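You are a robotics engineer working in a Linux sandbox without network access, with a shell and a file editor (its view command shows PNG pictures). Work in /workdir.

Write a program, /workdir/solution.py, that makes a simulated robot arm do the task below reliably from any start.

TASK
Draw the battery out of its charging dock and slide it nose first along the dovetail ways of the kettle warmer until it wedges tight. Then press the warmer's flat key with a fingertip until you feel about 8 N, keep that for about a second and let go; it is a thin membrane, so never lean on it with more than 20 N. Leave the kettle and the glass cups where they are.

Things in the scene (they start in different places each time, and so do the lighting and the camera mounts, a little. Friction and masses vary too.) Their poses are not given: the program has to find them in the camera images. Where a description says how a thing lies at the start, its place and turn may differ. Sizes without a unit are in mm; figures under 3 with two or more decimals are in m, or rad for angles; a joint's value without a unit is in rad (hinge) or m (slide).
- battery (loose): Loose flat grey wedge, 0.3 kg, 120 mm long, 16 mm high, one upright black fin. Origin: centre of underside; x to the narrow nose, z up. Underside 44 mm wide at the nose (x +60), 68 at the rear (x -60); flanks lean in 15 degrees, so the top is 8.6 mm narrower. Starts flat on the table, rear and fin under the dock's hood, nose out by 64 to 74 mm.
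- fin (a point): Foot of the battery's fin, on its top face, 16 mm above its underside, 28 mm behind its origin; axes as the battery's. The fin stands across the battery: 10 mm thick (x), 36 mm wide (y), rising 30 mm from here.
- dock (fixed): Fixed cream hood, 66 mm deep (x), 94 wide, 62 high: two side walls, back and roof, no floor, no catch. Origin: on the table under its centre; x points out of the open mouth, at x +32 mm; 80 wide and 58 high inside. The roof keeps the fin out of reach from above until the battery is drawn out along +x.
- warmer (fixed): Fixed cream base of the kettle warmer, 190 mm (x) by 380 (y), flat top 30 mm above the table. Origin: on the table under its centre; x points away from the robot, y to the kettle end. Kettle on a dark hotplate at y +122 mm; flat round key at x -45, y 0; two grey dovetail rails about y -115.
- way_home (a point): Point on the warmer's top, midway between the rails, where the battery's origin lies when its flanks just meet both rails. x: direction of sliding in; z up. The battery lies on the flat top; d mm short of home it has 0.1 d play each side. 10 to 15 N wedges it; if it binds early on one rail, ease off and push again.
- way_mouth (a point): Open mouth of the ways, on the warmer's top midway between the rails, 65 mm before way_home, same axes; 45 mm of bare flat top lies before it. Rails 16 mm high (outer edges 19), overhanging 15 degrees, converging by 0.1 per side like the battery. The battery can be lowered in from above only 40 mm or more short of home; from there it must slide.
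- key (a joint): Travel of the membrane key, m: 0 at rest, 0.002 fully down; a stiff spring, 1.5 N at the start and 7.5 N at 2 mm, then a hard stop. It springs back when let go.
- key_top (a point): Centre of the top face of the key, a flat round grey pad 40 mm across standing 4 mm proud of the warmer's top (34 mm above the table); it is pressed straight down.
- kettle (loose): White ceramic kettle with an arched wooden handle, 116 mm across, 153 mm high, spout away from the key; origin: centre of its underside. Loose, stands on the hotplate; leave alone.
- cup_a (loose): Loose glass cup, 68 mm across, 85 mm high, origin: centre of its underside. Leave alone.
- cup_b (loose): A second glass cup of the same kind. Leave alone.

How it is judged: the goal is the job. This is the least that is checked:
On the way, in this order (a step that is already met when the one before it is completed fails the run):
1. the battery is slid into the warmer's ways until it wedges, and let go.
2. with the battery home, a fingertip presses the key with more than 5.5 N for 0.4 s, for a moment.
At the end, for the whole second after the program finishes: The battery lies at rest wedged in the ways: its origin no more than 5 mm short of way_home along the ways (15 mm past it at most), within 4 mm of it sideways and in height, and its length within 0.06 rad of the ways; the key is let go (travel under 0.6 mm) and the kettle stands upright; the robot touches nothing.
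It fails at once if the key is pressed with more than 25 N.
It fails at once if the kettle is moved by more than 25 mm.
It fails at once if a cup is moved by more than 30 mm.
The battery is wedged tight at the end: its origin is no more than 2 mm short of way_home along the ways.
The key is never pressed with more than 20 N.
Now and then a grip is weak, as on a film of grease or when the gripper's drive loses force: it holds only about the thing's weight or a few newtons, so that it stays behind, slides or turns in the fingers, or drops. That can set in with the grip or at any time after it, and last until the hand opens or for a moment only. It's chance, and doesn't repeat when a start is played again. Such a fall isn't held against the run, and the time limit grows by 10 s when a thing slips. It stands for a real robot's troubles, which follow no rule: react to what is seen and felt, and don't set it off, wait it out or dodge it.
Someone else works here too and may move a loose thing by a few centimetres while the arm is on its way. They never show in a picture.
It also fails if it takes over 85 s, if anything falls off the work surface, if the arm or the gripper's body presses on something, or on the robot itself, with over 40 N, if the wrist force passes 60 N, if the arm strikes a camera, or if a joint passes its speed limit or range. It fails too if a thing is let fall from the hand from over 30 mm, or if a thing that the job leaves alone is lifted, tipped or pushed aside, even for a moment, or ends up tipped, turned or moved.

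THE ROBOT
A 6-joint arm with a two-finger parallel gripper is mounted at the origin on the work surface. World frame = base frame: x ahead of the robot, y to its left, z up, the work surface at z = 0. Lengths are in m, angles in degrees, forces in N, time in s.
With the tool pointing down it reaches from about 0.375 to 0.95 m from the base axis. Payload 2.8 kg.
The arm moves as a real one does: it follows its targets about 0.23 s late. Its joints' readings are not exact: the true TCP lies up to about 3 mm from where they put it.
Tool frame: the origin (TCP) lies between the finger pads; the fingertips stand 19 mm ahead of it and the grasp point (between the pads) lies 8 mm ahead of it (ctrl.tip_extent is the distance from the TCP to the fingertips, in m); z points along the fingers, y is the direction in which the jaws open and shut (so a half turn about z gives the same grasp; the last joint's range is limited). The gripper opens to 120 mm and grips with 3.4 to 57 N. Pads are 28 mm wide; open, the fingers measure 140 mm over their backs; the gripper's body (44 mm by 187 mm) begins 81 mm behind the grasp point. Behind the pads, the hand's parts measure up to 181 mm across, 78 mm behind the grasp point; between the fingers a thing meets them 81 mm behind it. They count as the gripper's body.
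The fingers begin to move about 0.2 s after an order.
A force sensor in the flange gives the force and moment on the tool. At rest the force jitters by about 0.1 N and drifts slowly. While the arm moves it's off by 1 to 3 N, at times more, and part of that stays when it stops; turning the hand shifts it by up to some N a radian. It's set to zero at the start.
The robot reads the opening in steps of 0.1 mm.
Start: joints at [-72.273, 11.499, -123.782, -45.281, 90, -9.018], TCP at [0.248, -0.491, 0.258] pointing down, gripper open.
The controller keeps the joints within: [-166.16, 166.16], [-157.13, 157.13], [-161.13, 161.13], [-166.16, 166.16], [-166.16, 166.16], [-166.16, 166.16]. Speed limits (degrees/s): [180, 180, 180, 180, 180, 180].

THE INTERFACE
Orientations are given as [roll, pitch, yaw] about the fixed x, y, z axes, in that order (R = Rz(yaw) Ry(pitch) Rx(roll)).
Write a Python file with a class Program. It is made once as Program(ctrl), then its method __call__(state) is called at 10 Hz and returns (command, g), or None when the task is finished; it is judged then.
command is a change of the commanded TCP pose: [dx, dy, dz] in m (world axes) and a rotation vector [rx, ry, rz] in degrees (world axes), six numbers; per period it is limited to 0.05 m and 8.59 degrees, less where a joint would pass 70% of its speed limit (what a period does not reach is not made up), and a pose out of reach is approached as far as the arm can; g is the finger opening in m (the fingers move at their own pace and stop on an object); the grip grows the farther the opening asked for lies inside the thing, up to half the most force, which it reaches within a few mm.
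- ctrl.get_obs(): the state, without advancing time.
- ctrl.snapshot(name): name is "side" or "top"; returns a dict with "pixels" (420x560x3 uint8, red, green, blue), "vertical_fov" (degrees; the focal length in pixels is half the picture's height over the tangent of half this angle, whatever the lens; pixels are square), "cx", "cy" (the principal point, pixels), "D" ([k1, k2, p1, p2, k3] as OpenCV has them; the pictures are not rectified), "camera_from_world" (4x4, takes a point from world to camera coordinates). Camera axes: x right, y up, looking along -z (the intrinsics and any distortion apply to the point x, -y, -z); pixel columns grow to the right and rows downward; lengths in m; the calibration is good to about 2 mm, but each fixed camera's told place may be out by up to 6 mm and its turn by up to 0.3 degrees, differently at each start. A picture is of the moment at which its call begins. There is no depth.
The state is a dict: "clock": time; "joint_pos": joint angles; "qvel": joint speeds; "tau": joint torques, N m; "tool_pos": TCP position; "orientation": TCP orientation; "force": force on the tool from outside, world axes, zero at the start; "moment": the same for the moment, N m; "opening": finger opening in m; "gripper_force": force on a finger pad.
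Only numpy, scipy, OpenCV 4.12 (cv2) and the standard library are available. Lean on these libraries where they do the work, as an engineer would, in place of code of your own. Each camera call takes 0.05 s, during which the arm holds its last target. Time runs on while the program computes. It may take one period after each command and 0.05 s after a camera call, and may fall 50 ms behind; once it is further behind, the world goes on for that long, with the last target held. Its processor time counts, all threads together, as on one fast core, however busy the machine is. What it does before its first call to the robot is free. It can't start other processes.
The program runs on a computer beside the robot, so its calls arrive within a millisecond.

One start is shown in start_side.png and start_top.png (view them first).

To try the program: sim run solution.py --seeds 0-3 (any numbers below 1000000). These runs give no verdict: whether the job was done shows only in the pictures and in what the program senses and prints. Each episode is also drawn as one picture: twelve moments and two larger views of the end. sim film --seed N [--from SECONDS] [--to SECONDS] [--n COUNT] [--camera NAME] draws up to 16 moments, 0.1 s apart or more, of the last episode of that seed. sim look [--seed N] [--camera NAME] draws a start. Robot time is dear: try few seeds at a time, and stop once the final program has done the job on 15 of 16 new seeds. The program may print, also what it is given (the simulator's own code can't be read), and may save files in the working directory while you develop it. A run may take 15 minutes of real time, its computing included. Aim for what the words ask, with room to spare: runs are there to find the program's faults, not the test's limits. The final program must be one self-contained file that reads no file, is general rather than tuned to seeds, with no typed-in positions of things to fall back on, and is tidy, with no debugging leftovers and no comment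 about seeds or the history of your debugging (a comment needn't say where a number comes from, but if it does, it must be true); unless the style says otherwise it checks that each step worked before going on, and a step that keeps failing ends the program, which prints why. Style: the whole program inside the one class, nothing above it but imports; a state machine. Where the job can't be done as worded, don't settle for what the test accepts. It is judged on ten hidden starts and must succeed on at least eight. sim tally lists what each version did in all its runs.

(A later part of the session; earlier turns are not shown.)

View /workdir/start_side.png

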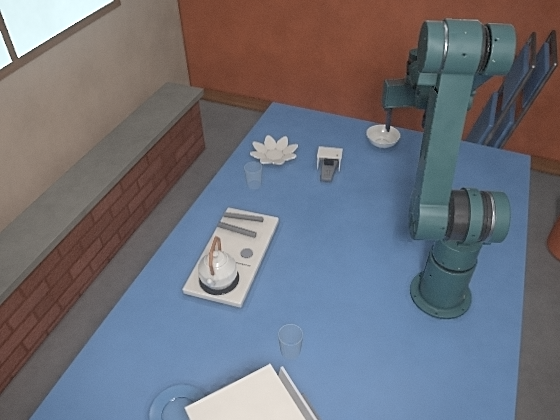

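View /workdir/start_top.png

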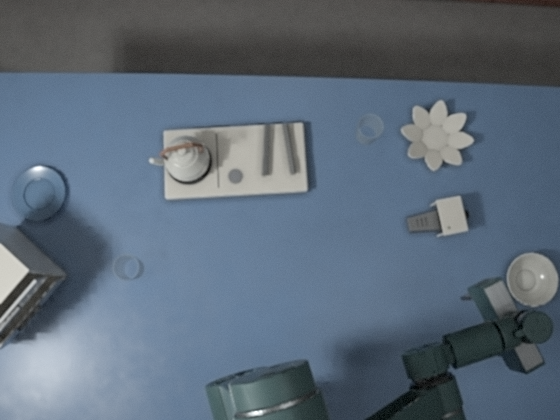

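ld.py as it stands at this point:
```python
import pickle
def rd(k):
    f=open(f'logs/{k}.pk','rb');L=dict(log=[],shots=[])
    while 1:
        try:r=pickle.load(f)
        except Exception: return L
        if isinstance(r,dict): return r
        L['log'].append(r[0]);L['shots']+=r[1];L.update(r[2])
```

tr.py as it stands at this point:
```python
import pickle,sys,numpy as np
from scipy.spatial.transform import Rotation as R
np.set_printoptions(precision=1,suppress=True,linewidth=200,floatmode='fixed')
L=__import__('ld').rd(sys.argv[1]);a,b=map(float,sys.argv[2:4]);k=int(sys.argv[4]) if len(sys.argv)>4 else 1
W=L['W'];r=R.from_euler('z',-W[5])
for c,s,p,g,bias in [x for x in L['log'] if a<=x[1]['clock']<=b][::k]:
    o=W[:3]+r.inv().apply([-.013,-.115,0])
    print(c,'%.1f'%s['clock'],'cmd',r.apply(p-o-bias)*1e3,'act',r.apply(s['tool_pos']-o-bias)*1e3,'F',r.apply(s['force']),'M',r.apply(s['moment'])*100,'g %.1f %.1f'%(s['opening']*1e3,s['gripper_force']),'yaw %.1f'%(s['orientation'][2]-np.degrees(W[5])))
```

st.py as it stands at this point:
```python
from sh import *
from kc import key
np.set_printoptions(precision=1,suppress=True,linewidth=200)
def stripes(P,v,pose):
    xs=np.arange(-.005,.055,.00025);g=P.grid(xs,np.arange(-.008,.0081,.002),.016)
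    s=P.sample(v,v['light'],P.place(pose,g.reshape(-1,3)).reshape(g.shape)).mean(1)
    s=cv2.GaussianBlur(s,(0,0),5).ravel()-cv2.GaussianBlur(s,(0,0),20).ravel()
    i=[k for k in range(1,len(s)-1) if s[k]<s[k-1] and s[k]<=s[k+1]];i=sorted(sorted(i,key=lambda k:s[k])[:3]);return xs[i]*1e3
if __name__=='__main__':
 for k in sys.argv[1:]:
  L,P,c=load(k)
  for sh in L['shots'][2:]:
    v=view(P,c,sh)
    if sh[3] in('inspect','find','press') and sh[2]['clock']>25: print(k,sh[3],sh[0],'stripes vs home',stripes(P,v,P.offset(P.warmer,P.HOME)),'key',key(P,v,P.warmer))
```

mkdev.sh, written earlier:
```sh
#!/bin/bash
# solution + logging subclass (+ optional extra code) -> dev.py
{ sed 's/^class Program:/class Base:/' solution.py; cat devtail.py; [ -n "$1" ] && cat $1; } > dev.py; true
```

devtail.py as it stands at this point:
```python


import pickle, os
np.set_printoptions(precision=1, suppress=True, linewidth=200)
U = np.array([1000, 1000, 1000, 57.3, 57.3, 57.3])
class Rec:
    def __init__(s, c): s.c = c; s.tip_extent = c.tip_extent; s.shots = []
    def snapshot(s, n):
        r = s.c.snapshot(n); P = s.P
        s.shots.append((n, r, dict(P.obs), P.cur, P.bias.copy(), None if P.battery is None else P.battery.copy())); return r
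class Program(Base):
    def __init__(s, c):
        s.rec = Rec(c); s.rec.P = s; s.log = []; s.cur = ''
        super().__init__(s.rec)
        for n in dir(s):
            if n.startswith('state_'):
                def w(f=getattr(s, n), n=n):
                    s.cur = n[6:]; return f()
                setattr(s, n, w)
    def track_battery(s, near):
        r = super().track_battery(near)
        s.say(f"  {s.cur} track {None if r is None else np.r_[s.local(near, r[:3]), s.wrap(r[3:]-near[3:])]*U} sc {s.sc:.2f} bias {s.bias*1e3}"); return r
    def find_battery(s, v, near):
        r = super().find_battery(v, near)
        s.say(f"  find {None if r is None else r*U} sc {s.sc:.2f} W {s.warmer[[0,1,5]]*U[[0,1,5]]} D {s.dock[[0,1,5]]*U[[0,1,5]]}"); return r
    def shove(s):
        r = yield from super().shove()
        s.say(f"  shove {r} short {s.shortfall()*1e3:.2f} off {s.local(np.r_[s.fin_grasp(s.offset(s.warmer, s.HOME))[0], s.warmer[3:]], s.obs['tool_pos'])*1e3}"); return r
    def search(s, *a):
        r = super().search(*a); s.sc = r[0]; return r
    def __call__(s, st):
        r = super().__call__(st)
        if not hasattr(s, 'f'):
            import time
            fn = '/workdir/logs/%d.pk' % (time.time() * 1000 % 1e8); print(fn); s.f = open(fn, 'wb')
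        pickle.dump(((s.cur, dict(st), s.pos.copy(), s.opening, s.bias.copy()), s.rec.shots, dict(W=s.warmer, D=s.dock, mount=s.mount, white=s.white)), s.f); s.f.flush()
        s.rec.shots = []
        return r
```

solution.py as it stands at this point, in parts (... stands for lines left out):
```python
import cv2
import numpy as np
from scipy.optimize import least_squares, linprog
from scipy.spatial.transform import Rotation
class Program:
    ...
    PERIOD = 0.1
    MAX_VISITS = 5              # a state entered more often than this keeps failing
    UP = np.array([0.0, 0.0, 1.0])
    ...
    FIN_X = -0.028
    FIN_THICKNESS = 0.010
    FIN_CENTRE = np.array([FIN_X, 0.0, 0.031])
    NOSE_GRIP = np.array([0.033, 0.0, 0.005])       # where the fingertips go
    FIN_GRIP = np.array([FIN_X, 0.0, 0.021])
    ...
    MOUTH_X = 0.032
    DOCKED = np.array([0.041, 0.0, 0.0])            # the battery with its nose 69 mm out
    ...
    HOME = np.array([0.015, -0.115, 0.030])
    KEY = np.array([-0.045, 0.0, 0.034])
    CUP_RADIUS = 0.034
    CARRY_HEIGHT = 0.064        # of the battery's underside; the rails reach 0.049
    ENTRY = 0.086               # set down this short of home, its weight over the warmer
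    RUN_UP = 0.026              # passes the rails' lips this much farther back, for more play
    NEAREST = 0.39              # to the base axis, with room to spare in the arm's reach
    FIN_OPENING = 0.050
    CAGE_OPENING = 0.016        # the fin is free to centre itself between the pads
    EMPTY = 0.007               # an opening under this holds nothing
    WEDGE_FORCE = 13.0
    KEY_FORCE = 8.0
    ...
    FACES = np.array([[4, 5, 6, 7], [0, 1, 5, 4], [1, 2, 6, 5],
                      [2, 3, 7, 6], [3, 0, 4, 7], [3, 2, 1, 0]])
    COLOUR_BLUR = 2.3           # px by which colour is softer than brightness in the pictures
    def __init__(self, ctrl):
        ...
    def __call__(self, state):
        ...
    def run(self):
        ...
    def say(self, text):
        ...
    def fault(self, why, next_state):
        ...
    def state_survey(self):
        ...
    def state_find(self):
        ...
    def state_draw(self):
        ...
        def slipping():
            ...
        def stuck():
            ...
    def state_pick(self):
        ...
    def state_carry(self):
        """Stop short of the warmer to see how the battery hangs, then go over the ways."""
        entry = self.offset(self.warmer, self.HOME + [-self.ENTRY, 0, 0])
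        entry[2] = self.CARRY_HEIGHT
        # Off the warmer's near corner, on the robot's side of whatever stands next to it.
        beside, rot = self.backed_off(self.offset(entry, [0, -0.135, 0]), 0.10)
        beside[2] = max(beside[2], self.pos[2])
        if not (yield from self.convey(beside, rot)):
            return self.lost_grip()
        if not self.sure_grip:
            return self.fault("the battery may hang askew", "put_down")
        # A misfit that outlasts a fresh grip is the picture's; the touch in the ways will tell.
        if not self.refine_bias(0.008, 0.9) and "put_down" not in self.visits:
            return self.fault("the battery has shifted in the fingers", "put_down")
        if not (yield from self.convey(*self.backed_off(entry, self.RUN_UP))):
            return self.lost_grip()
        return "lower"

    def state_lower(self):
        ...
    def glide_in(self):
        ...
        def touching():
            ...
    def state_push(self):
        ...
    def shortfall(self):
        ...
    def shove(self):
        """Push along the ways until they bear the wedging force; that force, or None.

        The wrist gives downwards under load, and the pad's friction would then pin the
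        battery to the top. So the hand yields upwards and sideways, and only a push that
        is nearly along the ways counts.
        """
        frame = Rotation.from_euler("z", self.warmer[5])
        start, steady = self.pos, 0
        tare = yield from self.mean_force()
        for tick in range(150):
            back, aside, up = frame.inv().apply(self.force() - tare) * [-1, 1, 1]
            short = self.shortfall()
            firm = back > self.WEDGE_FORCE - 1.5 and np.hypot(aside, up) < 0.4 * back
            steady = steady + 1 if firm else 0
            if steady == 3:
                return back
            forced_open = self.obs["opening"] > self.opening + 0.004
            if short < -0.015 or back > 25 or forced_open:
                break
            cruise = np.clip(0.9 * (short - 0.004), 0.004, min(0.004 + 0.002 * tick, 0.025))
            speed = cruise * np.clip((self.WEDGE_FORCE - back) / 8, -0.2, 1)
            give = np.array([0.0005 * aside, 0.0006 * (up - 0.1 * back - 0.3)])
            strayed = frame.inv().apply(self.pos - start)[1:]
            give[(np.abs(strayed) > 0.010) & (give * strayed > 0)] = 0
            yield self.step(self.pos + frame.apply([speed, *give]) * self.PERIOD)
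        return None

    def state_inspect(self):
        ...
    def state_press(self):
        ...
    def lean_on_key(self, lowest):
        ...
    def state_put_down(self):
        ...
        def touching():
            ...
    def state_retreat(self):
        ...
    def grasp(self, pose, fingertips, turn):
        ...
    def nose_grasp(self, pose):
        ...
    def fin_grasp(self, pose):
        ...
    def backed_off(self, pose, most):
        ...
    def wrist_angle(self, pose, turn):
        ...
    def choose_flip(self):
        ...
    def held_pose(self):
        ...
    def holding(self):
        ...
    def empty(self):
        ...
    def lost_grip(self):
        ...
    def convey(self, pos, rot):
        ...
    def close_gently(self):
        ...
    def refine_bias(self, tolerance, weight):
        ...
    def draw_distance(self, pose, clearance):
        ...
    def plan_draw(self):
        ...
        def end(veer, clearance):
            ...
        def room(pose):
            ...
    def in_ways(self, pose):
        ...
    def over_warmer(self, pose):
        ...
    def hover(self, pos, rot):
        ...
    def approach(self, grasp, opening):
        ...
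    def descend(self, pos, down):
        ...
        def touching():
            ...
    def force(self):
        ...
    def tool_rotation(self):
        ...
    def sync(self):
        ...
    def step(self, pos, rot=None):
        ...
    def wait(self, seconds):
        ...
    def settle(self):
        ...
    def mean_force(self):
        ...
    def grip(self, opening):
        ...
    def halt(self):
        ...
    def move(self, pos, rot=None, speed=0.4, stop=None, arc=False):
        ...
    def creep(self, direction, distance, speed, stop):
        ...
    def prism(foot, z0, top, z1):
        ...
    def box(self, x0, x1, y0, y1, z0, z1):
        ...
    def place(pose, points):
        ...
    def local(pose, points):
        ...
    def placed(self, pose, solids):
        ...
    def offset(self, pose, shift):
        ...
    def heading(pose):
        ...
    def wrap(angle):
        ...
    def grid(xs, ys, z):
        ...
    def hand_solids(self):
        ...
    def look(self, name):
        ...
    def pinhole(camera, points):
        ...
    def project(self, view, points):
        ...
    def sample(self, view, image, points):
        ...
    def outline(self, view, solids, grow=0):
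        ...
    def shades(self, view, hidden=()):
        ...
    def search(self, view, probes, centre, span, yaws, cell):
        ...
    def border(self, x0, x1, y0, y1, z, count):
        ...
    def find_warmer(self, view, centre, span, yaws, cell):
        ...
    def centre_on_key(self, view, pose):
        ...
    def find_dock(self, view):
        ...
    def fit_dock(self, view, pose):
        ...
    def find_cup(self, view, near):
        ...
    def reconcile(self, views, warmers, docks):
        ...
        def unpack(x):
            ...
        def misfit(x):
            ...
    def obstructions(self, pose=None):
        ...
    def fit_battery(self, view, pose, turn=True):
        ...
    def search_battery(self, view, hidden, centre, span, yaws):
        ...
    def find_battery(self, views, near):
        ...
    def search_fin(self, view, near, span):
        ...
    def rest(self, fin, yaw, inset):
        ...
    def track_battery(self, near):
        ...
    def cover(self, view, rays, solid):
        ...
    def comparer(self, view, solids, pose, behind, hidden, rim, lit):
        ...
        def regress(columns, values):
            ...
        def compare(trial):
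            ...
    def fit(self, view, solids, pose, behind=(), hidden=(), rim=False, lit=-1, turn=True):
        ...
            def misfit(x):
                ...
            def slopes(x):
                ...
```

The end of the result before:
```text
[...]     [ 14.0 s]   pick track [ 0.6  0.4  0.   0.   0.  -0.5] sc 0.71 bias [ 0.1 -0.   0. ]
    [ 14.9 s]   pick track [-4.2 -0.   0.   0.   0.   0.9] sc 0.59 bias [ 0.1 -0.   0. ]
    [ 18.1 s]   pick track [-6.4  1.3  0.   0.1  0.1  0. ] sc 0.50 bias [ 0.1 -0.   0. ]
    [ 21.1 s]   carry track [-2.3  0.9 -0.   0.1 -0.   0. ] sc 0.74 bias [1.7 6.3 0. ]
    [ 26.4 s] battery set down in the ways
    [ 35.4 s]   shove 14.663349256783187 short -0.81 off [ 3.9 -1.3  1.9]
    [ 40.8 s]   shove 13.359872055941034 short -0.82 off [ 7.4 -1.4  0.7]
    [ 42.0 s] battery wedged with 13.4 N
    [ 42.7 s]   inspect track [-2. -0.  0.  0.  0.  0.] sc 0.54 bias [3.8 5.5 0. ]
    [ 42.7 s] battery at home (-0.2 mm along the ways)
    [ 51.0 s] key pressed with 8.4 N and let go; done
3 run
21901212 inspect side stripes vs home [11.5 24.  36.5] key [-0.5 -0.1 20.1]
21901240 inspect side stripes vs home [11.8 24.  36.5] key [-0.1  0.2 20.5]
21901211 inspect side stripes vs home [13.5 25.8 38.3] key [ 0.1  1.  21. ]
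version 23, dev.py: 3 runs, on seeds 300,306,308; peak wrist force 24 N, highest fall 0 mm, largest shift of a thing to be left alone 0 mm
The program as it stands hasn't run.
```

```bash
cd /workdir; for r in 400-403 404-407; do sim run solution.py --seeds $r > g$r; grep -v "drawn,\|printed" g$r; sim tally | tail -1; done
```

```text
seed 400: ran (51.14 s, 0.14 s of it while the program computed)
  peaks (forces smoothed over 0.04 s; joint_speed as a share of its limit): {'wrist_N': 20.18, 'joint_speed': 0.44}
    [ 11.3 s] battery drawn out
    [ 26.9 s] battery set down in the ways
    [ 40.9 s] battery wedged with 14.4 N
    [ 41.6 s] battery at home (-1.0 mm along the ways)
    [ 49.8 s] key pressed with 8.2 N and let go; done
seed 401: ran (53.74 s, 0.24 s of it while the program computed)
  peaks (forces smoothed over 0.04 s; joint_speed as a share of its limit): {'wrist_N': 39.07, 'joint_speed': 0.46}
    [ 11.1 s] battery drawn out
    [ 26.6 s] battery set down in the ways
    [ 43.4 s] battery wedged with 14.4 N
    [ 44.1 s] battery at home (-1.1 mm along the ways)
    [ 52.4 s] key pressed with 8.3 N and let go; done
seed 402: ran (87.96 s, 0.26 s of it while the program computed)
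  peaks (forces smoothed over 0.04 s; joint_speed as a share of its limit): {'wrist_N': 45.91, 'joint_speed': 0.52}
    [  9.5 s] the battery slipped or stuck on its way out -> draw
    [ 10.4 s] the battery has moved; following it
    [ 19.4 s] battery drawn out
    [ 27.2 s] the battery slipped out of the fingers -> retreat
    [ 42.4 s] the battery has shifted in the fingers -> put_down
    [ 60.4 s] battery set down in the ways
    [ 77.7 s] battery wedged with 14.2 N
    [ 78.3 s] battery at home (+0.8 mm along the ways)
    [ 86.7 s] key pressed with 8.4 N and let go; done
seed 403: ran (71.33 s, 0.23 s of it while the program computed)
  peaks (forces smoothed over 0.04 s; joint_speed as a share of its limit): {'wrist_N': 19.92, 'joint_speed': 0.43}
    [  9.5 s] the battery slipped or stuck on its way out -> draw
    [ 10.5 s] the battery has moved; following it
    [ 20.2 s] battery drawn out
    [ 27.8 s] the battery slipped out of the fingers -> retreat
    [ 46.5 s] battery set down in the ways
    [ 60.7 s] battery wedged with 14.6 N
    [ 61.7 s] battery at home (-0.4 mm along the ways)
    [ 70.0 s] key pressed with 8.5 N and let go; done
4 run
version 24, solution.py as it stands: 4 runs, on seeds 400-403; peak wrist force 46 N, highest fall 0 mm, largest shift of a thing to be left alone 0 mm
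seed 404: ran (51.07 s, 0.27 s of it while the program computed)
  peaks (forces smoothed over 0.04 s; joint_speed as a share of its limit): {'wrist_N': 26.15, 'joint_speed': 0.44}
    [ 11.1 s] battery drawn out
    [ 26.7 s] battery set down in the ways
    [ 40.4 s] battery wedged with 14.3 N
    [ 41.3 s] battery at home (-0.4 mm along the ways)
    [ 49.8 s] key pressed with 8.6 N and let go; done
seed 405: ran (52.03 s, 0.23 s of it while the program computed)
  peaks (forces smoothed over 0.04 s; joint_speed as a share of its limit): {'wrist_N': 17.74, 'joint_speed': 0.51}
    [ 10.6 s] battery drawn out
    [ 26.6 s] battery set down in the ways
    [ 41.8 s] battery wedged with 12.9 N
    [ 42.5 s] battery at home (-0.4 mm along the ways)
    [ 50.7 s] key pressed with 8.2 N and let go; done
seed 406: ran (50.03 s, 0.23 s of it while the program computed)
  peaks (forces smoothed over 0.04 s; joint_speed as a share of its limit): {'wrist_N': 20.53, 'joint_speed': 0.47}
    [ 10.9 s] battery drawn out
    [ 26.3 s] battery set down in the ways
    [ 39.9 s] battery wedged with 14.8 N
    [ 40.6 s] battery at home (-1.4 mm along the ways)
    [ 48.7 s] key pressed with 8.1 N and let go; done
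seed 407: ran (60.88 s, 0.23 s of it while the program computed)
  peaks (forces smoothed over 0.04 s; joint_speed as a share of its limit): {'wrist_N': 18.93, 'joint_speed': 0.45}
    [  9.3 s] the battery slipped or stuck on its way out -> draw
    [ 10.5 s] the battery has moved; following it
    [ 19.4 s] battery drawn out
    [ 35.4 s] battery set down in the ways
    [ 50.4 s] battery wedged with 14.3 N
    [ 51.1 s] battery at home (+1.0 mm along the ways)
    [ 59.6 s] key pressed with 8.4 N and let go; done
4 run
version 24, solution.py as it stands: 8 runs, on seeds 400-407; peak wrist force 46 N, highest fall 0 mm, largest shift of a thing to be left alone 0 mm
```

```bash
cd /workdir; cat > pk.py <<'EOF'
import ld,sys,numpy as np
for k in sys.argv[1:]:
    L=ld.rd(k);d={}
    for c,s,*_ in L['log']: d[c]=max(d.get(c,(0,0)),(round(float(np.linalg.norm(s['force'])),1),round(s['clock'],1)))
    print(k,d)
EOF
sim film --seed 402 --from 7 --to 10 --n 8 --camera side; sim run dev.py --seeds 401,402 > o1; grep -v "drawn,\|printed" o1; python3 pk.py $(grep -o 'logs/[0-9]*' o1|cut -d/ -f2)
```

```text
picture: /workdir/pics/part_2_402.png
seed 401: ran (52.13 s, 0.23 s of it while the program computed)
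  peaks (forces smoothed over 0.04 s; joint_speed as a share of its limit): {'wrist_N': 32.42, 'joint_speed': 0.46}
    /workdir/logs/22144776.pk
    [  0.5 s]   find [ 488.3 -320.7    0.     0.     0.    91.5] sc 0.51 W [578.5 152.2   8.1] D [ 490.2 -362.3   90.6]
    [  2.8 s]   draw track [-4.7  0.4  0.   0.   0.   0.5] sc 0.47 bias [0. 0. 0.]
    [  4.4 s]   draw track [-5.2  1.5  0.   0.   0.  -1.5] sc 0.46 bias [0. 0. 0.]
    [ 11.1 s]   draw track [-1.   0.1  0.   0.   0.  -0.7] sc 0.84 bias [0. 0. 0.]
    [ 11.1 s] battery drawn out
    [ 14.0 s]   pick track [-2.6 -0.2  0.   0.   0.   0. ] sc 0.88 bias [-0.3 -0.   0. ]
    [ 14.9 s]   pick track [-3.7 -0.4  0.   0.   0.   0.5] sc 0.69 bias [-0.3 -0.   0. ]
    [ 18.1 s]   pick track [-1.  -0.4 -0.   0.1  0.   0. ] sc 0.61 bias [-0.3 -0.   0. ]
    [ 21.1 s]   carry track [-0.7 -3.7  0.  -0.  -0.   0. ] sc 0.76 bias [-0.7  1.   0. ]
    [ 26.5 s] battery set down in the ways
    [ 36.2 s]   shove 13.971122965104168 short -0.83 off [ 3.9 -1.8  7.8]
    [ 40.2 s]   shove 14.541555579800635 short -0.85 off [ 7.5 -1.4  8.1]
    [ 41.4 s] battery wedged with 14.5 N
    [ 42.3 s]   inspect track [-2.8  1.4  0.   0.   0.   0. ] sc 0.55 bias [-0.6  4.4  0. ]
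    [ 42.3 s] battery at home (-0.6 mm along the ways)
    [ 50.8 s] key pressed with 8.5 N and let go; done
seed 402: ran (53.98 s, 0.28 s of it while the program computed)
  peaks (forces smoothed over 0.04 s; joint_speed as a share of its limit): {'wrist_N': 38.54, 'joint_speed': 0.52}
    /workdir/logs/22144776.pk
    [  0.5 s]   find [ 400.9 -261.6    0.     0.     0.   119.8] sc 0.50 W [654.9 231.1  -4.5] D [ 421.4 -296.9  118.4]
    [  2.6 s]   draw track [-4.8  0.4  0.   0.   0.  -0.4] sc 0.48 bias [0. 0. 0.]
    [  4.2 s]   draw track [-4.7  0.   0.   0.   0.  -0.1] sc 0.46 bias [0. 0. 0.]
    [ 11.1 s]   draw track [-3.3  1.8  0.   0.   0.   3. ] sc 0.77 bias [0. 0. 0.]
    [ 11.1 s] battery drawn out
    [ 14.0 s]   pick track [-1.   0.1  0.   0.   0.  -0. ] sc 0.84 bias [3.1 2.  0. ]
    [ 15.0 s]   pick track [-1.8  0.3  0.   0.   0.  -0. ] sc 0.72 bias [3.1 2.  0. ]
    [ 18.0 s]   pick track [ 4.1  2.   0.  -0.  -0.1  0. ] sc 0.65 bias [3.1 2.  0. ]
    [ 22.1 s]   carry track [ 4.5  3.6 -0.  -0.   0.   0. ] sc 0.68 bias [ 7.  -0.4  0. ]
    [ 27.4 s] battery set down in the ways
    [ 37.7 s]   shove 14.3199004146093 short -1.30 off [ 4.4 -2.   5.6]
    [ 41.9 s]   shove 13.832026515489654 short -1.39 off [ 8.1 -1.8  7.1]
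    [ 43.1 s] battery wedged with 13.8 N
    [ 44.0 s]   inspect track [-1.  -0.1  0.   0.   0.   0. ] sc 0.67 bias [ 2.7 -3.3  0. ]
    [ 44.0 s] battery at home (+0.9 mm along the ways)
    [ 52.7 s] key pressed with 8.2 N and let go; done
2 run
22144776 {'survey': (0, 0), 'find': (1.3, 0.1), 'draw': (3.0, 1.7)}
22144776 {'survey': (0, 0), 'find': (1.3, 0.1), 'draw': (3.0, 1.7)}
```

```bash
cd /workdir; sed -i "s/(time.time() \* 1000 % 1e8)/int.from_bytes(os.urandom(3), 'big')/" devtail.py; ./mkdev.sh; sim run dev.py --seeds 402 > o1; grep "peaks\|logs" o1; id=$(grep -o 'logs/[0-9]*' o1|cut -d/ -f2); python3 pk.py $id; python3 tr.py $id 27.2 38.5
```

```text
  peaks (forces smoothed over 0.04 s; joint_speed as a share of its limit): {'wrist_N': 35.08, 'joint_speed': 0.52}
    /workdir/logs/5979868.pk
5979868 {'survey': (0, 0), 'find': (1.2, 0.1), 'draw': (3.2, 1.0), 'pick': (6.0, 18.5), 'carry': (5.2, 19.3), 'lower': (10.7, 26.8), 'push': (31.5, 28.6), 'inspect': (1.5, 43.2), 'press': (10.9, 50.9)}
lower 27.3 cmd [-86.7   0.1  70.2] act [-85.6   0.3  70.4] F [-0.5  0.7  1.2] M [-2.2 -0.3 -0.1] g 16.0 0.0 yaw -90.0
push 27.4 cmd [-86.7   0.1  70.2] act [-85.6   0.3  70.5] F [-0.6  0.9  1.0] M [-4.0 -1.3  0.4] g 16.0 0.0 yaw -90.0
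push 27.5 cmd [-86.7   0.1  70.2] act [-85.6   0.3  70.5] F [-0.5  0.9  0.7] M [-4.6 -1.1 -0.0] g 16.0 0.0 yaw -90.0
push 27.6 cmd [-86.7   0.1  70.2] act [-85.5   0.3  70.5] F [-0.5  0.9  0.9] M [-3.7 -1.1  0.3] g 16.0 0.0 yaw -90.0
push 27.7 cmd [-86.3   0.1  70.2] act [-85.5   0.3  70.5] F [-0.6  0.8  0.9] M [-3.0 -0.7 -0.3] g 16.0 0.0 yaw -90.0
push 27.8 cmd [-85.7   0.1  70.2] act [-85.5   0.3  70.5] F [-0.4  0.6  0.8] M [-4.1 -0.6  0.7] g 16.0 0.0 yaw -90.0
push 27.9 cmd [-84.9   0.1  70.2] act [-85.5   0.3  70.5] F [-0.3  0.7  0.9] M [-3.9 -0.5 -0.2] g 16.0 0.0 yaw -90.0
push 28.0 cmd [-83.9   0.1  70.1] act [-85.5   0.3  70.5] F [-0.5  0.7  0.6] M [-3.6 -1.2 -0.6] g 16.0 0.0 yaw -90.0
push 28.1 cmd [-82.7   0.1  70.1] act [-85.5   0.3  70.4] F [-0.1  0.8  0.8] M [-3.2 -1.4  0.2] g 16.0 0.0 yaw -90.0
push 28.2 cmd [-81.3   0.1  70.1] act [-86.0   0.3  69.7] F [-0.1  0.9  1.0] M [-2.0 -0.3 -0.5] g 16.0 0.0 yaw -90.0
push 28.3 cmd [-79.7   0.1  70.1] act [-86.1   0.2  69.3] F [-0.5  1.2  0.7] M [-4.1  1.7 -0.7] g 16.0 0.0 yaw -90.0
push 28.4 cmd [-77.9   0.1  70.1] act [-84.6   0.4  69.4] F [-0.2  0.6  0.5] M [-4.4 -1.2  0.6] g 16.0 0.0 yaw -90.0
push 28.5 cmd [-77.0  -0.0  70.5] act [-83.5   0.6  69.5] F [-10.0  -1.0   9.9] M [-40.4 199.1   3.7] g 16.0 4.6 yaw -90.0
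push 28.6 cmd [-77.5  -0.2  71.7] act [-83.4   0.7  69.4] F [-21.4  -3.0  22.9] M [-81.9 439.3   3.2] g 16.2 10.4 yaw -89.9
push 28.7 cmd [-77.2  -0.3  72.3] act [-82.3   1.0  69.3] F [-12.6  -1.0  12.3] M [-44.7 243.2  -5.3] g 16.2 5.8 yaw -89.9
push 28.8 cmd [-74.7  -0.3  72.2] act [-79.9   1.0  69.7] F [-2.0  0.6 -0.8] M [-2.3 28.6  0.1] g 16.0 0.7 yaw -90.0
push 28.9 cmd [-72.8  -0.3  72.4] act [-79.7   1.0  69.7] F [-7.4  0.8  5.9] M [ -3.3 143.1  -1.3] g 16.0 3.4 yaw -89.9
push 29.0 cmd [-71.1  -0.3  72.7] act [-79.1   1.0  69.7] F [-8.4  0.3  6.7] M [ -5.5 158.7   1.8] g 16.1 3.8 yaw -89.9
push 29.1 cmd [-68.6  -0.4  72.6] act [-76.5   0.4  70.3] F [-2.9  0.5 -0.7] M [-1.7 31.1 -0.1] g 16.0 0.8 yaw -90.0
push 29.2 cmd [-66.1  -0.4  72.5] act [-74.2   0.2  71.0] F [-3.0  0.7 -0.9] M [-2.2 27.5  2.0] g 16.0 0.7 yaw -90.0
push 29.3 cmd [-63.6  -0.4  72.3] act [-71.8   0.1  71.8] F [-2.6  0.3 -1.8] M [-4.5 28.9  0.8] g 16.0 0.8 yaw -90.0
push 29.4 cmd [-61.1  -0.4  72.1] act [-68.9   0.1  72.9] F [-2.2  0.9 -1.2] M [-4.4 33.8  0.6] g 16.0 0.9 yaw -90.0
push 29.5 cmd [-59.3  -0.4  72.3] act [-66.6   0.2  73.1] F [-7.7 -0.1  5.1] M [-14.7 138.0   0.7] g 16.0 3.2 yaw -90.0
push 29.6 cmd [-58.3  -0.5  72.8] act [-64.5   0.4  73.0] F [-10.3   0.4   9.8] M [-20.0 206.7  -1.2] g 16.1 4.8 yaw -90.0
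push 29.7 cmd [-56.8  -0.5  73.2] act [-62.2   0.5  73.0] F [-8.6  0.7  9.3] M [-13.0 191.0  -1.4] g 16.1 4.4 yaw -90.0
push 29.8 cmd [-54.8  -0.5  73.5] act [-60.4   0.5  73.0] F [-7.3  1.1  6.4] M [ -4.3 141.8   0.7] g 16.1 3.3 yaw -89.9
push 29.9 cmd [-52.3  -0.4  73.5] act [-58.8   0.4  73.1] F [-4.7  1.5  1.6] M [ 3.3 73.8  1.9] g 16.0 1.8 yaw -90.0
push 30.0 cmd [-49.8  -0.4  73.4] act [-57.0   0.2  73.1] F [-2.9  0.9 -0.6] M [ 2.0 38.5  1.4] g 16.0 1.0 yaw -90.0
push 30.1 cmd [-47.3  -0.4  73.3] act [-55.0  -0.0  73.1] F [-2.2  1.3 -1.1] M [-2.1 30.1  0.8] g 16.0 0.8 yaw -90.0
push 30.2 cmd [-44.8  -0.4  73.1] act [-52.7  -0.1  73.1] F [-2.2  0.5 -1.0] M [-2.7 30.7  0.3] g 16.0 0.8 yaw -90.0
push 30.3 cmd [-42.3  -0.4  73.1] act [-50.4  -0.0  73.1] F [-3.7  0.8  0.6] M [-4.2 46.0  0.8] g 16.0 1.2 yaw -90.0
push 30.4 cmd [-39.8  -0.4  73.1] act [-47.9   0.1  73.1] F [-4.0  0.6  2.0] M [-6.4 70.9 -0.0] g 16.0 1.7 yaw -90.0
push 30.5 cmd [-37.3  -0.4  73.2] act [-45.5   0.1  73.1] F [-4.6  0.7  2.8] M [-6.7 94.2  0.2] g 16.0 2.2 yaw -90.0
push 30.6 cmd [-34.8  -0.5  73.3] act [-43.0   0.2  73.0] F [-5.3  0.6  4.4] M [ -6.3 111.6   0.1] g 16.0 2.6 yaw -90.0
push 30.7 cmd [-32.5  -0.5  73.5] act [-40.5   0.2  73.0] F [-6.0  0.4  4.1] M [ -4.4 112.8   0.8] g 16.1 2.7 yaw -90.0
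push 30.8 cmd [-30.0  -0.5  73.6] act [-38.0   0.2  73.0] F [-5.7  1.0  3.4] M [-2.8 99.9  0.7] g 16.0 2.3 yaw -90.0
push 30.9 cmd [-27.5  -0.5  73.7] act [-35.5   0.2  73.1] F [-4.7  0.7  2.4] M [-1.5 82.0  0.8] g 16.0 1.9 yaw -90.0
push 31.0 cmd [-25.0  -0.5  73.6] act [-33.1   0.0  73.1] F [-3.8  0.6  0.9] M [-1.1 60.5  1.4] g 16.0 1.5 yaw -90.0
push 31.1 cmd [-22.5  -0.5  73.5] act [-30.6  -0.1  73.1] F [-2.7  0.6 -0.6] M [-2.0 41.3  1.1] g 16.0 1.0 yaw -90.0
push 31.2 cmd [-20.1  -0.5  73.3] act [-28.1  -0.3  73.1] F [-2.7  0.8 -1.4] M [-1.9 31.1  1.3] g 16.0 0.8 yaw -90.0
push 31.3 cmd [-17.8  -0.6  73.2] act [-25.6  -0.3  73.1] F [-2.6  0.2 -1.3] M [-3.1 29.3  0.8] g 16.0 0.8 yaw -90.0
push 31.4 cmd [-15.9  -0.6  73.0] act [-23.2  -0.3  73.1] F [-2.8  0.5 -1.2] M [-5.0 36.9  0.7] g 16.0 1.0 yaw -90.0
push 31.5 cmd [-14.1  -0.6  73.0] act [-20.8  -0.2  73.1] F [-3.7  0.8  0.3] M [-5.2 53.1  1.1] g 16.0 1.3 yaw -90.0
push 31.6 cmd [-12.5  -0.6  73.0] act [-18.6  -0.2  73.1] F [-4.6  0.5  2.1] M [-5.5 79.9 -0.0] g 16.0 1.9 yaw -90.0
push 31.7 cmd [-11.1  -0.6  73.1] act [-16.5  -0.1  73.1] F [-5.6  0.5  3.0] M [ -9.3 105.7  -0.2] g 16.0 2.5 yaw -90.0
push 31.8 cmd [-10.2  -0.6  73.3] act [-14.8  -0.1  73.1] F [-7.9  0.2  5.5] M [-12.8 150.4  -1.0] g 16.1 3.5 yaw -90.0
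push 31.9 cmd [-9.5 -0.7 73.6] act [-13.3  -0.1  73.1] F [-8.1  0.4  6.7] M [-16.3 161.9  -5.0] g 16.1 3.8 yaw -90.0
push 32.0 cmd [-8.7 -0.7 73.8] act [-12.0  -0.2  73.1] F [-7.8  0.5  5.5] M [-16.0 143.1  -4.5] g 16.1 3.4 yaw -90.0
push 32.1 cmd [-7.9 -0.7 73.9] act [-11.0  -0.3  73.1] F [-6.1  0.5  3.6] M [-11.7 107.5  -3.9] g 16.1 2.6 yaw -90.0
push 32.2 cmd [-7.1 -0.7 73.9] act [-10.0  -0.4  73.1] F [-4.0  0.9  0.5] M [-7.2 60.9 -2.3] g 16.0 1.5 yaw -90.0
push 32.3 cmd [-6.4 -0.7 73.7] act [-9.1 -0.6 73.1] F [-2.6  0.7 -1.3] M [-8.7 32.3 -0.0] g 16.0 0.9 yaw -90.0
push 32.4 cmd [-5.7 -0.7 73.6] act [-8.2 -0.6 73.3] F [-2.8  0.6 -1.0] M [-9.2 36.3 -0.7] g 16.0 1.0 yaw -90.0
push 32.5 cmd [-5.1 -0.8 73.4] act [-7.4 -0.6 73.4] F [-3.0  0.4 -0.9] M [-10.0  34.4  -0.5] g 16.0 0.9 yaw -90.0
push 32.6 cmd [-4.6 -0.8 73.3] act [-6.7 -0.6 73.4] F [-3.2  0.4 -0.3] M [-13.3  45.3  -1.3] g 16.0 1.2 yaw -90.0
push 32.7 cmd [-4.2 -0.8 73.2] act [-6.0 -0.5 73.3] F [-3.6  0.2 -0.1] M [-15.0  61.8  -2.2] g 16.0 1.5 yaw -90.0
push 32.8 cmd [-3.8 -0.8 73.3] act [-5.4 -0.5 73.3] F [-4.9  0.3  1.7] M [-18.3  79.6  -3.2] g 16.0 2.0 yaw -90.0
push 32.9 cmd [-3.4 -0.9 73.4] act [-4.9 -0.5 73.3] F [-6.1 -0.1  3.5] M [-21.7 111.1  -5.4] g 16.0 2.7 yaw -90.0
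push 33.0 cmd [-3.1 -0.9 73.5] act [-4.5 -0.5 73.3] F [-7.0  0.1  4.6] M [-24.2 130.9  -6.3] g 16.1 3.1 yaw -90.0
push 33.1 cmd [-2.7 -1.0 73.7] act [-4.1 -0.5 73.3] F [-6.8  0.2  4.2] M [-23.1 124.6  -5.9] g 16.1 3.0 yaw -90.0
push 33.2 cmd [-2.3 -1.0 73.8] act [-3.7 -0.5 73.3] F [-5.7  0.5  2.8] M [-18.6 102.7  -5.4] g 16.1 2.5 yaw -90.0
push 33.3 cmd [-1.9 -1.0 73.7] act [-3.3 -0.6 73.3] F [-4.4  0.7  1.0] M [-13.8  78.0  -4.2] g 16.0 1.9 yaw -90.0
push 33.4 cmd [-1.5 -1.0 73.6] act [-2.9 -0.6 73.3] F [-3.6  0.7  0.0] M [-9.7 59.4 -3.2] g 16.0 1.5 yaw -90.0
push 33.5 cmd [-1.1 -1.0 73.5] act [-2.5 -0.7 73.4] F [-3.2  0.6 -0.6] M [-10.1  51.5  -2.5] g 16.0 1.3 yaw -90.0
push 33.6 cmd [-0.7 -1.0 73.4] act [-2.1 -0.8 73.3] F [-3.7  0.6 -0.3] M [-12.4  53.6  -2.5] g 16.0 1.3 yaw -90.0
push 33.7 cmd [-0.3 -1.0 73.4] act [-1.7 -0.8 73.3] F [-3.8  0.5  0.4] M [-13.8  62.5  -3.1] g 16.0 1.5 yaw -90.0
push 33.8 cmd [ 0.1 -1.1 73.3] act [-1.3 -0.8 73.3] F [-4.6  0.3  1.0] M [-16.8  75.7  -4.0] g 16.0 1.8 yaw -90.0
push 33.9 cmd [ 0.5 -1.1 73.4] act [-0.9 -0.8 73.3] F [-5.1  0.3  2.1] M [-20.2  94.2  -4.7] g 16.0 2.3 yaw -90.0
push 34.0 cmd [ 0.8 -1.1 73.5] act [-0.5 -0.8 73.3] F [-6.2  0.1  3.4] M [-23.2 114.7  -5.9] g 16.1 2.8 yaw -90.0
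push 34.1 cmd [ 1.2 -1.2 73.6] act [-0.2 -0.8 73.3] F [-6.7 -0.1  3.7] M [-24.5 124.0  -6.2] g 16.1 3.0 yaw -90.0
push 34.2 cmd [ 1.5 -1.2 73.7] act [ 0.2 -0.8 73.3] F [-6.9  0.0  3.8] M [-24.4 121.4  -5.1] g 16.1 2.9 yaw -90.0
push 34.3 cmd [ 1.9 -1.3 73.8] act [ 0.5 -0.9 73.3] F [-5.9 -0.1  2.9] M [-20.3 105.3  -4.3] g 16.1 2.5 yaw -90.0
push 34.4 cmd [ 2.3 -1.3 73.8] act [ 1.0 -0.9 73.3] F [-4.6  0.5  1.2] M [-14.6  76.5  -3.4] g 16.0 1.9 yaw -90.0
push 34.5 cmd [ 2.7 -1.3 73.7] act [ 1.4 -1.0 73.4] F [-4.2  1.0  0.1] M [-11.7  52.8  -2.1] g 16.0 1.4 yaw -90.0
push 34.6 cmd [ 3.1 -1.3 73.5] act [ 1.8 -1.0 73.4] F [-3.5  0.9 -1.0] M [-10.8  41.0  -1.7] g 16.0 1.1 yaw -90.0
push 34.7 cmd [ 3.5 -1.3 73.4] act [ 2.1 -1.1 73.4] F [-3.3  0.2 -0.8] M [-12.1  41.4  -1.0] g 16.0 1.1 yaw -90.0
push 34.8 cmd [ 3.9 -1.3 73.3] act [ 2.5 -1.1 73.4] F [-3.9  0.3 -0.6] M [-14.6  49.4  -1.4] g 16.0 1.3 yaw -90.0
push 34.9 cmd [ 4.3 -1.4 73.2] act [ 2.9 -1.1 73.3] F [-4.4  0.3  0.6] M [-17.9  65.9  -3.3] g 16.0 1.6 yaw -90.0
push 35.0 cmd [ 4.6 -1.4 73.3] act [ 3.2 -1.1 73.3] F [-6.7 -0.1  2.8] M [-24.6 105.9  -4.6] g 16.0 2.6 yaw -90.0
push 35.1 cmd [ 4.9 -1.5 73.5] act [ 3.5 -1.1 73.3] F [-8.3 -0.3  4.8] M [-32.4 144.4  -6.1] g 16.1 3.5 yaw -90.0
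push 35.2 cmd [ 5.2 -1.5 73.7] act [ 3.9 -1.2 73.3] F [-8.4 -0.2  4.8] M [-33.8 146.8  -6.7] g 16.1 3.5 yaw -90.0
push 35.3 cmd [ 5.4 -1.6 73.8] act [ 4.2 -1.2 73.3] F [-8.5 -0.3  5.0] M [-32.3 155.4  -6.9] g 16.1 3.8 yaw -90.0
push 35.4 cmd [ 5.6 -1.7 74.1] act [ 4.2 -1.2 73.3] F [-9.4 -0.7  5.5] M [-33.2 172.9  -8.2] g 16.1 4.1 yaw -90.0
push 35.5 cmd [ 5.7 -1.7 74.3] act [ 4.2 -1.2 73.3] F [-10.9  -0.5   6.9] M [-35.8 203.9  -9.5] g 16.1 4.9 yaw -90.0
push 35.6 cmd [ 5.8 -1.8 74.7] act [ 4.3 -1.2 73.3] F [-12.0  -0.6   7.9] M [-36.4 226.3  -9.9] g 16.1 5.4 yaw -90.0
push 35.7 cmd [ 5.9 -1.9 75.1] act [ 4.3 -1.2 73.3] F [-12.6  -0.7   9.1] M [-36.0 244.3 -11.4] g 16.1 5.8 yaw -90.0
push 35.8 cmd [ 5.9 -2.0 75.5] act [ 4.3 -1.2 73.3] F [-13.3  -0.7  10.0] M [-34.8 254.7 -12.0] g 16.1 6.1 yaw -90.0
push 35.9 cmd [ 5.9 -2.0 76.0] act [ 4.3 -1.2 73.3] F [-13.4  -0.6  10.6] M [-32.6 258.8 -11.8] g 16.1 6.2 yaw -90.0
push 36.0 cmd [ 5.9 -2.1 76.6] act [ 4.3 -1.2 73.3] F [-13.3  -0.1  11.0] M [-29.8 258.1 -12.8] g 16.1 6.2 yaw -90.0
push 36.1 cmd [ 5.9 -2.1 77.1] act [ 4.3 -1.2 73.3] F [-13.1  -0.1  11.5] M [-26.4 253.1 -11.3] g 16.1 6.0 yaw -90.0
push 36.2 cmd [ 6.0 -2.2 77.7] act [ 4.3 -1.2 73.2] F [-12.6   0.3  11.9] M [-22.7 247.9 -11.9] g 16.1 5.9 yaw -90.0
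push 36.3 cmd [ 6.0 -2.2 78.3] act [ 4.3 -1.2 73.2] F [-12.5   0.3  12.6] M [-19.8 242.2 -11.6] g 16.1 5.8 yaw -90.0
push 36.4 cmd [ 6.1 -2.2 78.9] act [ 4.3 -1.2 73.2] F [-12.1   0.5  12.9] M [-17.1 235.9 -12.9] g 16.1 5.6 yaw -90.0
push 36.5 cmd [ 6.3 -2.2 79.4] act [ 4.3 -1.2 73.2] F [-9.7  0.9  9.8] M [ -7.4 181.3  -9.4] g 16.1 4.4 yaw -90.0
push 36.6 cmd [ 6.7 -2.2 79.5] act [ 4.2 -1.2 73.3] F [-5.4  1.7  4.0] M [14.1 91.8 -5.6] g 16.1 2.3 yaw -90.0
push 36.7 cmd [ 7.1 -2.1 79.5] act [ 4.2 -1.4 73.4] F [-1.9  1.7 -0.0] M [21.4 24.5 -1.1] g 16.0 0.7 yaw -89.9
push 36.8 cmd [ 7.5 -2.1 79.3] act [ 4.2 -1.9 74.6] F [-3.6  0.8 -2.0] M [ 5.9 46.6 -3.3] g 16.0 1.3 yaw -90.0
push 36.9 cmd [ 7.9 -2.1 78.9] act [ 4.2 -2.0 75.5] F [-4.5  0.6 -4.0] M [ 1.9 76.1 -5.2] g 16.0 2.0 yaw -90.0
push 37.0 cmd [ 8.3 -2.2 78.5] act [ 4.3 -2.0 75.8] F [-6.2  0.3 -5.3] M [ -1.8 108.3  -5.9] g 16.0 2.8 yaw -90.0
push 37.1 cmd [ 8.5 -2.2 78.1] act [ 4.3 -2.0 75.8] F [-8.2  0.1 -4.5] M [ -7.5 151.7  -8.3] g 16.1 3.9 yaw -90.0
push 37.2 cmd [ 8.7 -2.3 77.8] act [ 4.3 -2.0 75.8] F [-10.2  -0.1  -3.3] M [-13.5 192.9 -10.2] g 16.1 4.9 yaw -90.0
push 37.3 cmd [ 8.8 -2.3 77.5] act [ 4.4 -2.0 75.8] F [-12.2  -0.5  -2.2] M [-20.0 236.4 -11.5] g 16.1 5.9 yaw -90.0
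push 37.4 cmd [ 8.7 -2.4 77.3] act [ 4.4 -2.0 75.8] F [-13.8  -0.7  -1.5] M [-22.8 268.0 -12.6] g 16.1 6.7 yaw -90.0
push 37.5 cmd [ 4.4 -2.0 75.8] act [ 4.4 -2.0 75.8] F [-14.8  -0.9  -1.0] M [-24.7 289.4 -13.9] g 16.1 7.2 yaw -90.0
push 37.6 cmd [ 4.4 -2.0 75.8] act [ 4.4 -2.0 75.8] F [-15.0  -0.6  -0.9] M [-24.4 295.8 -13.7] g 16.2 7.3 yaw -90.0
push 37.7 cmd [ 4.4 -2.0 75.8] act [ 4.4 -2.0 75.8] F [-14.9  -0.7  -0.9] M [-24.0 294.7 -13.0] g 16.2 7.3 yaw -90.0
push 37.8 cmd [ 4.4 -2.0 75.8] act [ 7.3 -2.2 78.3] F [-4.6  0.4 -3.4] M [-14.0  83.1  -5.5] g 22.2 2.2 yaw -90.0
push 37.9 cmd [ 4.4 -2.0 75.8] act [ 7.7 -2.2 78.5] F [-3.7  0.2 -4.0] M [-9.5 67.8 -4.0] g 23.0 1.7 yaw -90.0
push 38.0 cmd [ 4.4 -2.0 75.8] act [ 7.7 -2.0 78.9] F [-3.1  0.6 -1.9] M [-4.7 42.6 -1.9] g 23.1 1.1 yaw -90.0
push 38.1 cmd [ 4.4 -2.0 75.8] act [ 7.6 -2.0 79.2] F [-1.5  0.8 -0.8] M [-4.7 21.7 -1.7] g 23.1 0.5 yaw -90.0
push 38.2 cmd [ 4.4 -2.0 75.8] act [ 7.6 -2.1 79.4] F [-0.3  0.7 -0.0] M [-3.7  1.1  0.1] g 23.1 0.1 yaw -90.0
push 38.3 cmd [ 4.4 -2.0 75.8] act [ 7.0 -2.2 78.9] F [-0.3  0.7  0.1] M [-4.9 -0.7  0.2] g 23.1 0.0 yaw -90.0
push 38.4 cmd [ 4.8 -2.1 75.8] act [ 5.8 -2.3 77.2] F [-0.1  0.5  0.9] M [-3.9  1.1 -0.2] g 23.1 0.0 yaw -90.0
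push 38.5 cmd [ 5.2 -2.1 75.8] act [ 5.3 -2.4 76.5] F [0.0 0.4 0.7] M [-3.0  0.5 -0.2] g 23.1 0.0 yaw -90.0
```

```bash
cd /workdir; cp solution.py v24.py; cat > e.py <<'EOF'
exec(open('ed1.py').read())
rep('min(0.004 + 0.002 * tick, 0.025)','min(0.003 + 0.0012 * tick, 0.025)')
rep('''            strayed = frame''','''            if tick < 6 and short > 0.02:       # meet the fin on the rise, not bearing down on it
                give[1] += 0.005
            strayed = frame''')
rep('self.refine_bias(0.008, 0.9)','self.refine_bias(0.010, 0.9)')
save()
EOF
python3 e.py; ./mkdev.sh; sim run dev.py --seeds 300,401,402 > o1; grep "peaks\|logs\|shove\|->\|done" o1; ids=$(grep -o 'logs/[0-9]*' o1|cut -d/ -f2); python3 pk.py $ids; python3 st.py $ids | grep inspect; python3 tr.py $(echo $ids | cut -d' ' -f3) 27.2 30.5
```

```text
  peaks (forces smoothed over 0.04 s; joint_speed as a share of its limit): {'wrist_N': 24.99, 'joint_speed': 0.47}
    /workdir/logs/10317880.pk
    [ 42.7 s]   shove None short 5.92 off [-2.9 -0.3  7.9]
    [ 47.9 s]   shove 13.945194148019912 short 1.00 off [ 5.6  0.2 10.9]
    [ 51.8 s]   shove 14.523005178432083 short 0.98 off [ 9.2  0.2 10.3]
    [ 62.2 s] key pressed with 8.2 N and let go; done
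  peaks (forces smoothed over 0.04 s; joint_speed as a share of its limit): {'wrist_N': 19.83, 'joint_speed': 0.46}
    /workdir/logs/3282087.pk
    [ 36.4 s]   shove 14.48386247139331 short -0.87 off [ 3.9 -1.6  7.6]
    [ 40.4 s]   shove 14.353018623750138 short -0.88 off [ 7.5 -1.   8.2]
    [ 50.8 s] key pressed with 8.4 N and let go; done
  peaks (forces smoothed over 0.04 s; joint_speed as a share of its limit): {'wrist_N': 36.09, 'joint_speed': 0.52}
    /workdir/logs/2090172.pk
    [  9.3 s] the battery slipped or stuck on its way out -> draw
    [ 17.7 s] the battery slipped or stuck on its way out -> draw
    [ 46.1 s]   shove None short 69.75 off [-66.6   1.1   4.4]
    [ 62.0 s]   shove None short -1.29 off [8.  0.2 9.5]
    [ 66.1 s]   shove 14.086272256060257 short -1.32 off [11.6  1.  10.4]
    [ 76.7 s] key pressed with 8.1 N and let go; done
10317880 {'survey': (0, 0), 'find': (1.7, 0.1), 'draw': (8.7, 8.5), 'pick': (5.1, 18.9), 'carry': (5.2, 19.9), 'lower': (10.9, 26.9), 'push': (24.8, 28.8), 'inspect': (1.9, 53.1), 'press': (11.3, 60.7)}
3282087 {'survey': (0, 0), 'find': (1.3, 0.1), 'draw': (9.2, 8.8), 'pick': (7.5, 18.4), 'carry': (5.5, 19.6), 'lower': (12.0, 25.9), 'push': (19.0, 35.2), 'inspect': (2.2, 41.9), 'press': (10.1, 49.6)}
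2090172 {'survey': (0, 0), 'find': (1.2, 0.1), 'draw': (17.7, 16.5), 'pick': (5.8, 33.8), 'carry': (5.3, 35.4), 'lower': (11.0, 42.6), 'push': (37.1, 46.1), 'inspect': (1.9, 67.4), 'press': (11.2, 75.1)}
10317880 inspect side stripes vs home [11.5 24.  36.5] key [-0.4 -0.1 20.1]
3282087 inspect side stripes vs home [12.  24.  36.3] key [-0.3 -0.3 20.6]
2090172 inspect side stripes vs home [12.5 24.8 37. ] key [-0.1  0.1 20.4]
pick 27.2 cmd [-263.1 -311.1  100.0] act [-264.1 -310.1   87.4] F [ 0.3 -0.4  0.5] M [ 0.2 -1.0  0.3] g 52.0 0.0 yaw -57.0
pick 27.3 cmd [-262.4 -312.2  100.0] act [-263.9 -310.2   93.1] F [ 0.1 -0.4 -0.1] M [-1.8 -0.3 -0.8] g 50.2 0.0 yaw -57.0
pick 27.4 cmd [-261.1 -314.0  100.0] act [-263.6 -310.4   96.9] F [ 0.4 -0.1  0.8] M [-1.2 -0.7 -0.3] g 50.0 0.0 yaw -56.9
pick 27.5 cmd [-259.4 -316.3  100.0] act [-263.9 -310.2   98.2] F [ 0.3 -0.9  0.5] M [-1.3 -0.8  0.6] g 50.0 0.0 yaw -55.9
pick 27.6 cmd [-257.3 -319.3  100.0] act [-264.6 -309.7   98.3] F [-0.0  0.0  0.6] M [-0.8 -1.6  0.8] g 50.0 0.0 yaw -53.9
pick 27.7 cmd [-254.8 -322.7  100.0] act [-264.6 -309.7   98.0] F [ 0.4 -0.3  0.7] M [1.6 0.6 0.4] g 50.0 0.0 yaw -50.9
pick 27.8 cmd [-252.0 -326.5  100.0] act [-262.6 -311.1   98.1] F [ 0.8 -0.4 -0.0] M [ 0.5  0.7 -0.3] g 50.0 0.0 yaw -46.9
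pick 27.9 cmd [-249.1 -330.6  100.0] act [-260.5 -313.6   98.1] F [0.2 0.2 0.7] M [ 0.3 -0.2 -0.3] g 50.0 0.0 yaw -42.0
pick 28.0 cmd [-246.0 -334.9  100.0] act [-258.1 -316.7   98.1] F [-0.4 -0.7 -0.3] M [-0.3 -0.0 -0.1] g 50.0 0.0 yaw -36.2
pick 28.1 cmd [-242.9 -339.2  100.0] act [-255.5 -320.3   98.0] F [0.2 0.2 0.9] M [-0.4  1.9 -0.3] g 50.0 0.0 yaw -29.8
pick 28.2 cmd [-239.8 -343.5  100.0] act [-252.6 -324.1   97.9] F [ 1.4  1.5 -0.6] M [-0.4  1.6  0.1] g 50.0 0.0 yaw -22.8
pick 28.3 cmd [-236.8 -347.6  100.0] act [-249.6 -328.2   97.9] F [ 0.7 -0.2  0.2] M [-0.1  1.0  0.8] g 50.0 0.0 yaw -15.5
pick 28.4 cmd [-234.1 -351.4  100.0] act [-246.6 -332.4   97.8] F [ 1.0 -1.1 -0.0] M [1.0 0.5 1.3] g 50.0 0.0 yaw -8.1
pick 28.5 cmd [-231.6 -354.9  100.0] act [-243.5 -336.5   97.7] F [ 1.1 -0.3  1.1] M [-0.4  2.5  1.2] g 50.0 0.0 yaw -0.7
pick 28.6 cmd [-229.5 -357.8  100.0] act [-240.6 -340.5   97.7] F [0.2 0.1 0.5] M [-0.8  2.7  1.7] g 50.0 0.0 yaw 6.5
pick 28.7 cmd [-227.7 -360.2  100.0] act [-237.8 -344.3   97.7] F [ 1.1 -0.2  0.2] M [-1.5  3.4  2.3] g 50.0 0.0 yaw 13.1
pick 28.8 cmd [-226.5 -361.9  100.0] act [-235.3 -347.7   97.9] F [ 1.9 -1.1 -0.0] M [0.1 4.5 2.7] g 50.0 0.0 yaw 19.2
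pick 28.9 cmd [-225.7 -363.0  100.0] act [-233.0 -350.7   98.0] F [ 2.0 -1.1  0.6] M [-0.1  4.8  3.3] g 50.0 0.0 yaw 24.4
pick 29.0 cmd [-225.5 -363.4  100.0] act [-231.2 -353.2   98.2] F [ 2.0 -1.1  0.4] M [0.6 5.3 4.3] g 50.0 0.0 yaw 28.7
pick 29.1 cmd [-225.5 -363.4  100.0] act [-229.8 -355.0   98.3] F [1.1 0.7 0.8] M [-2.2  4.2  2.8] g 50.0 0.0 yaw 31.9
pick 29.2 cmd [-225.5 -363.4  100.0] act [-228.9 -356.2   98.4] F [ 1.6 -1.0  0.9] M [-0.8  4.5  2.6] g 50.0 0.0 yaw 34.0
pick 29.3 cmd [-225.5 -363.4  100.0] act [-227.9 -357.9   98.8] F [ 2.1 -0.2  0.0] M [1.0 5.1 3.2] g 50.0 0.0 yaw 35.1
pick 29.4 cmd [-225.5 -363.4  100.0] act [-226.6 -360.1   99.4] F [ 2.0 -0.2  0.7] M [-1.4  5.0  2.9] g 50.0 0.0 yaw 35.6
pick 29.5 cmd [-225.5 -363.4  100.0] act [-226.1 -361.4   99.8] F [ 2.1 -0.5  0.7] M [0.0 5.6 3.1] g 50.0 0.0 yaw 35.7
pick 29.6 cmd [-225.5 -363.4  100.0] act [-225.8 -362.2  100.0] F [2.9 0.0 0.7] M [-1.8  7.2  3.2] g 50.0 0.0 yaw 35.8
pick 29.7 cmd [-225.5 -363.4  100.0] act [-225.7 -362.6  100.1] F [2.6 0.0 0.9] M [-2.2  7.8  3.6] g 50.0 0.0 yaw 35.8
pick 29.8 cmd [-225.5 -363.4   95.6] act [-225.5 -362.9  100.2] F [ 2.5 -0.0  0.6] M [-2.3  6.4  2.1] g 50.0 0.0 yaw 35.8
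pick 30.0 cmd [-225.5 -363.4   85.0] act [-225.4 -363.1  100.2] F [ 2.3 -0.0  0.6] M [-1.2  6.8  3.0] g 50.0 0.0 yaw 35.8
pick 30.1 cmd [-225.5 -363.4   74.4] act [-225.7 -362.8   98.6] F [2.7 0.3 0.9] M [-1.6  6.7  3.5] g 50.0 0.0 yaw 35.8
pick 30.2 cmd [-225.5 -363.4   70.0] act [-225.6 -362.9   93.3] F [ 2.9 -1.1  1.4] M [0.5 6.1 3.8] g 50.0 0.0 yaw 35.8
pick 30.3 cmd [-225.5 -363.4   70.0] act [-225.8 -362.8   84.8] F [ 1.8 -0.3  1.5] M [-0.8  7.8  3.7] g 50.0 0.0 yaw 35.8
pick 30.4 cmd [-225.5 -363.4   70.0] act [-226.2 -362.5   76.9] F [ 2.8 -0.8  1.3] M [-0.9  7.0  4.1] g 50.0 0.0 yaw 35.8
pick 30.5 cmd [-225.5 -363.4   70.0] act [-226.0 -362.6   72.6] F [ 3.2 -0.5  0.6] M [1.0 7.7 3.5] g 50.0 0.0 yaw 35.8
```

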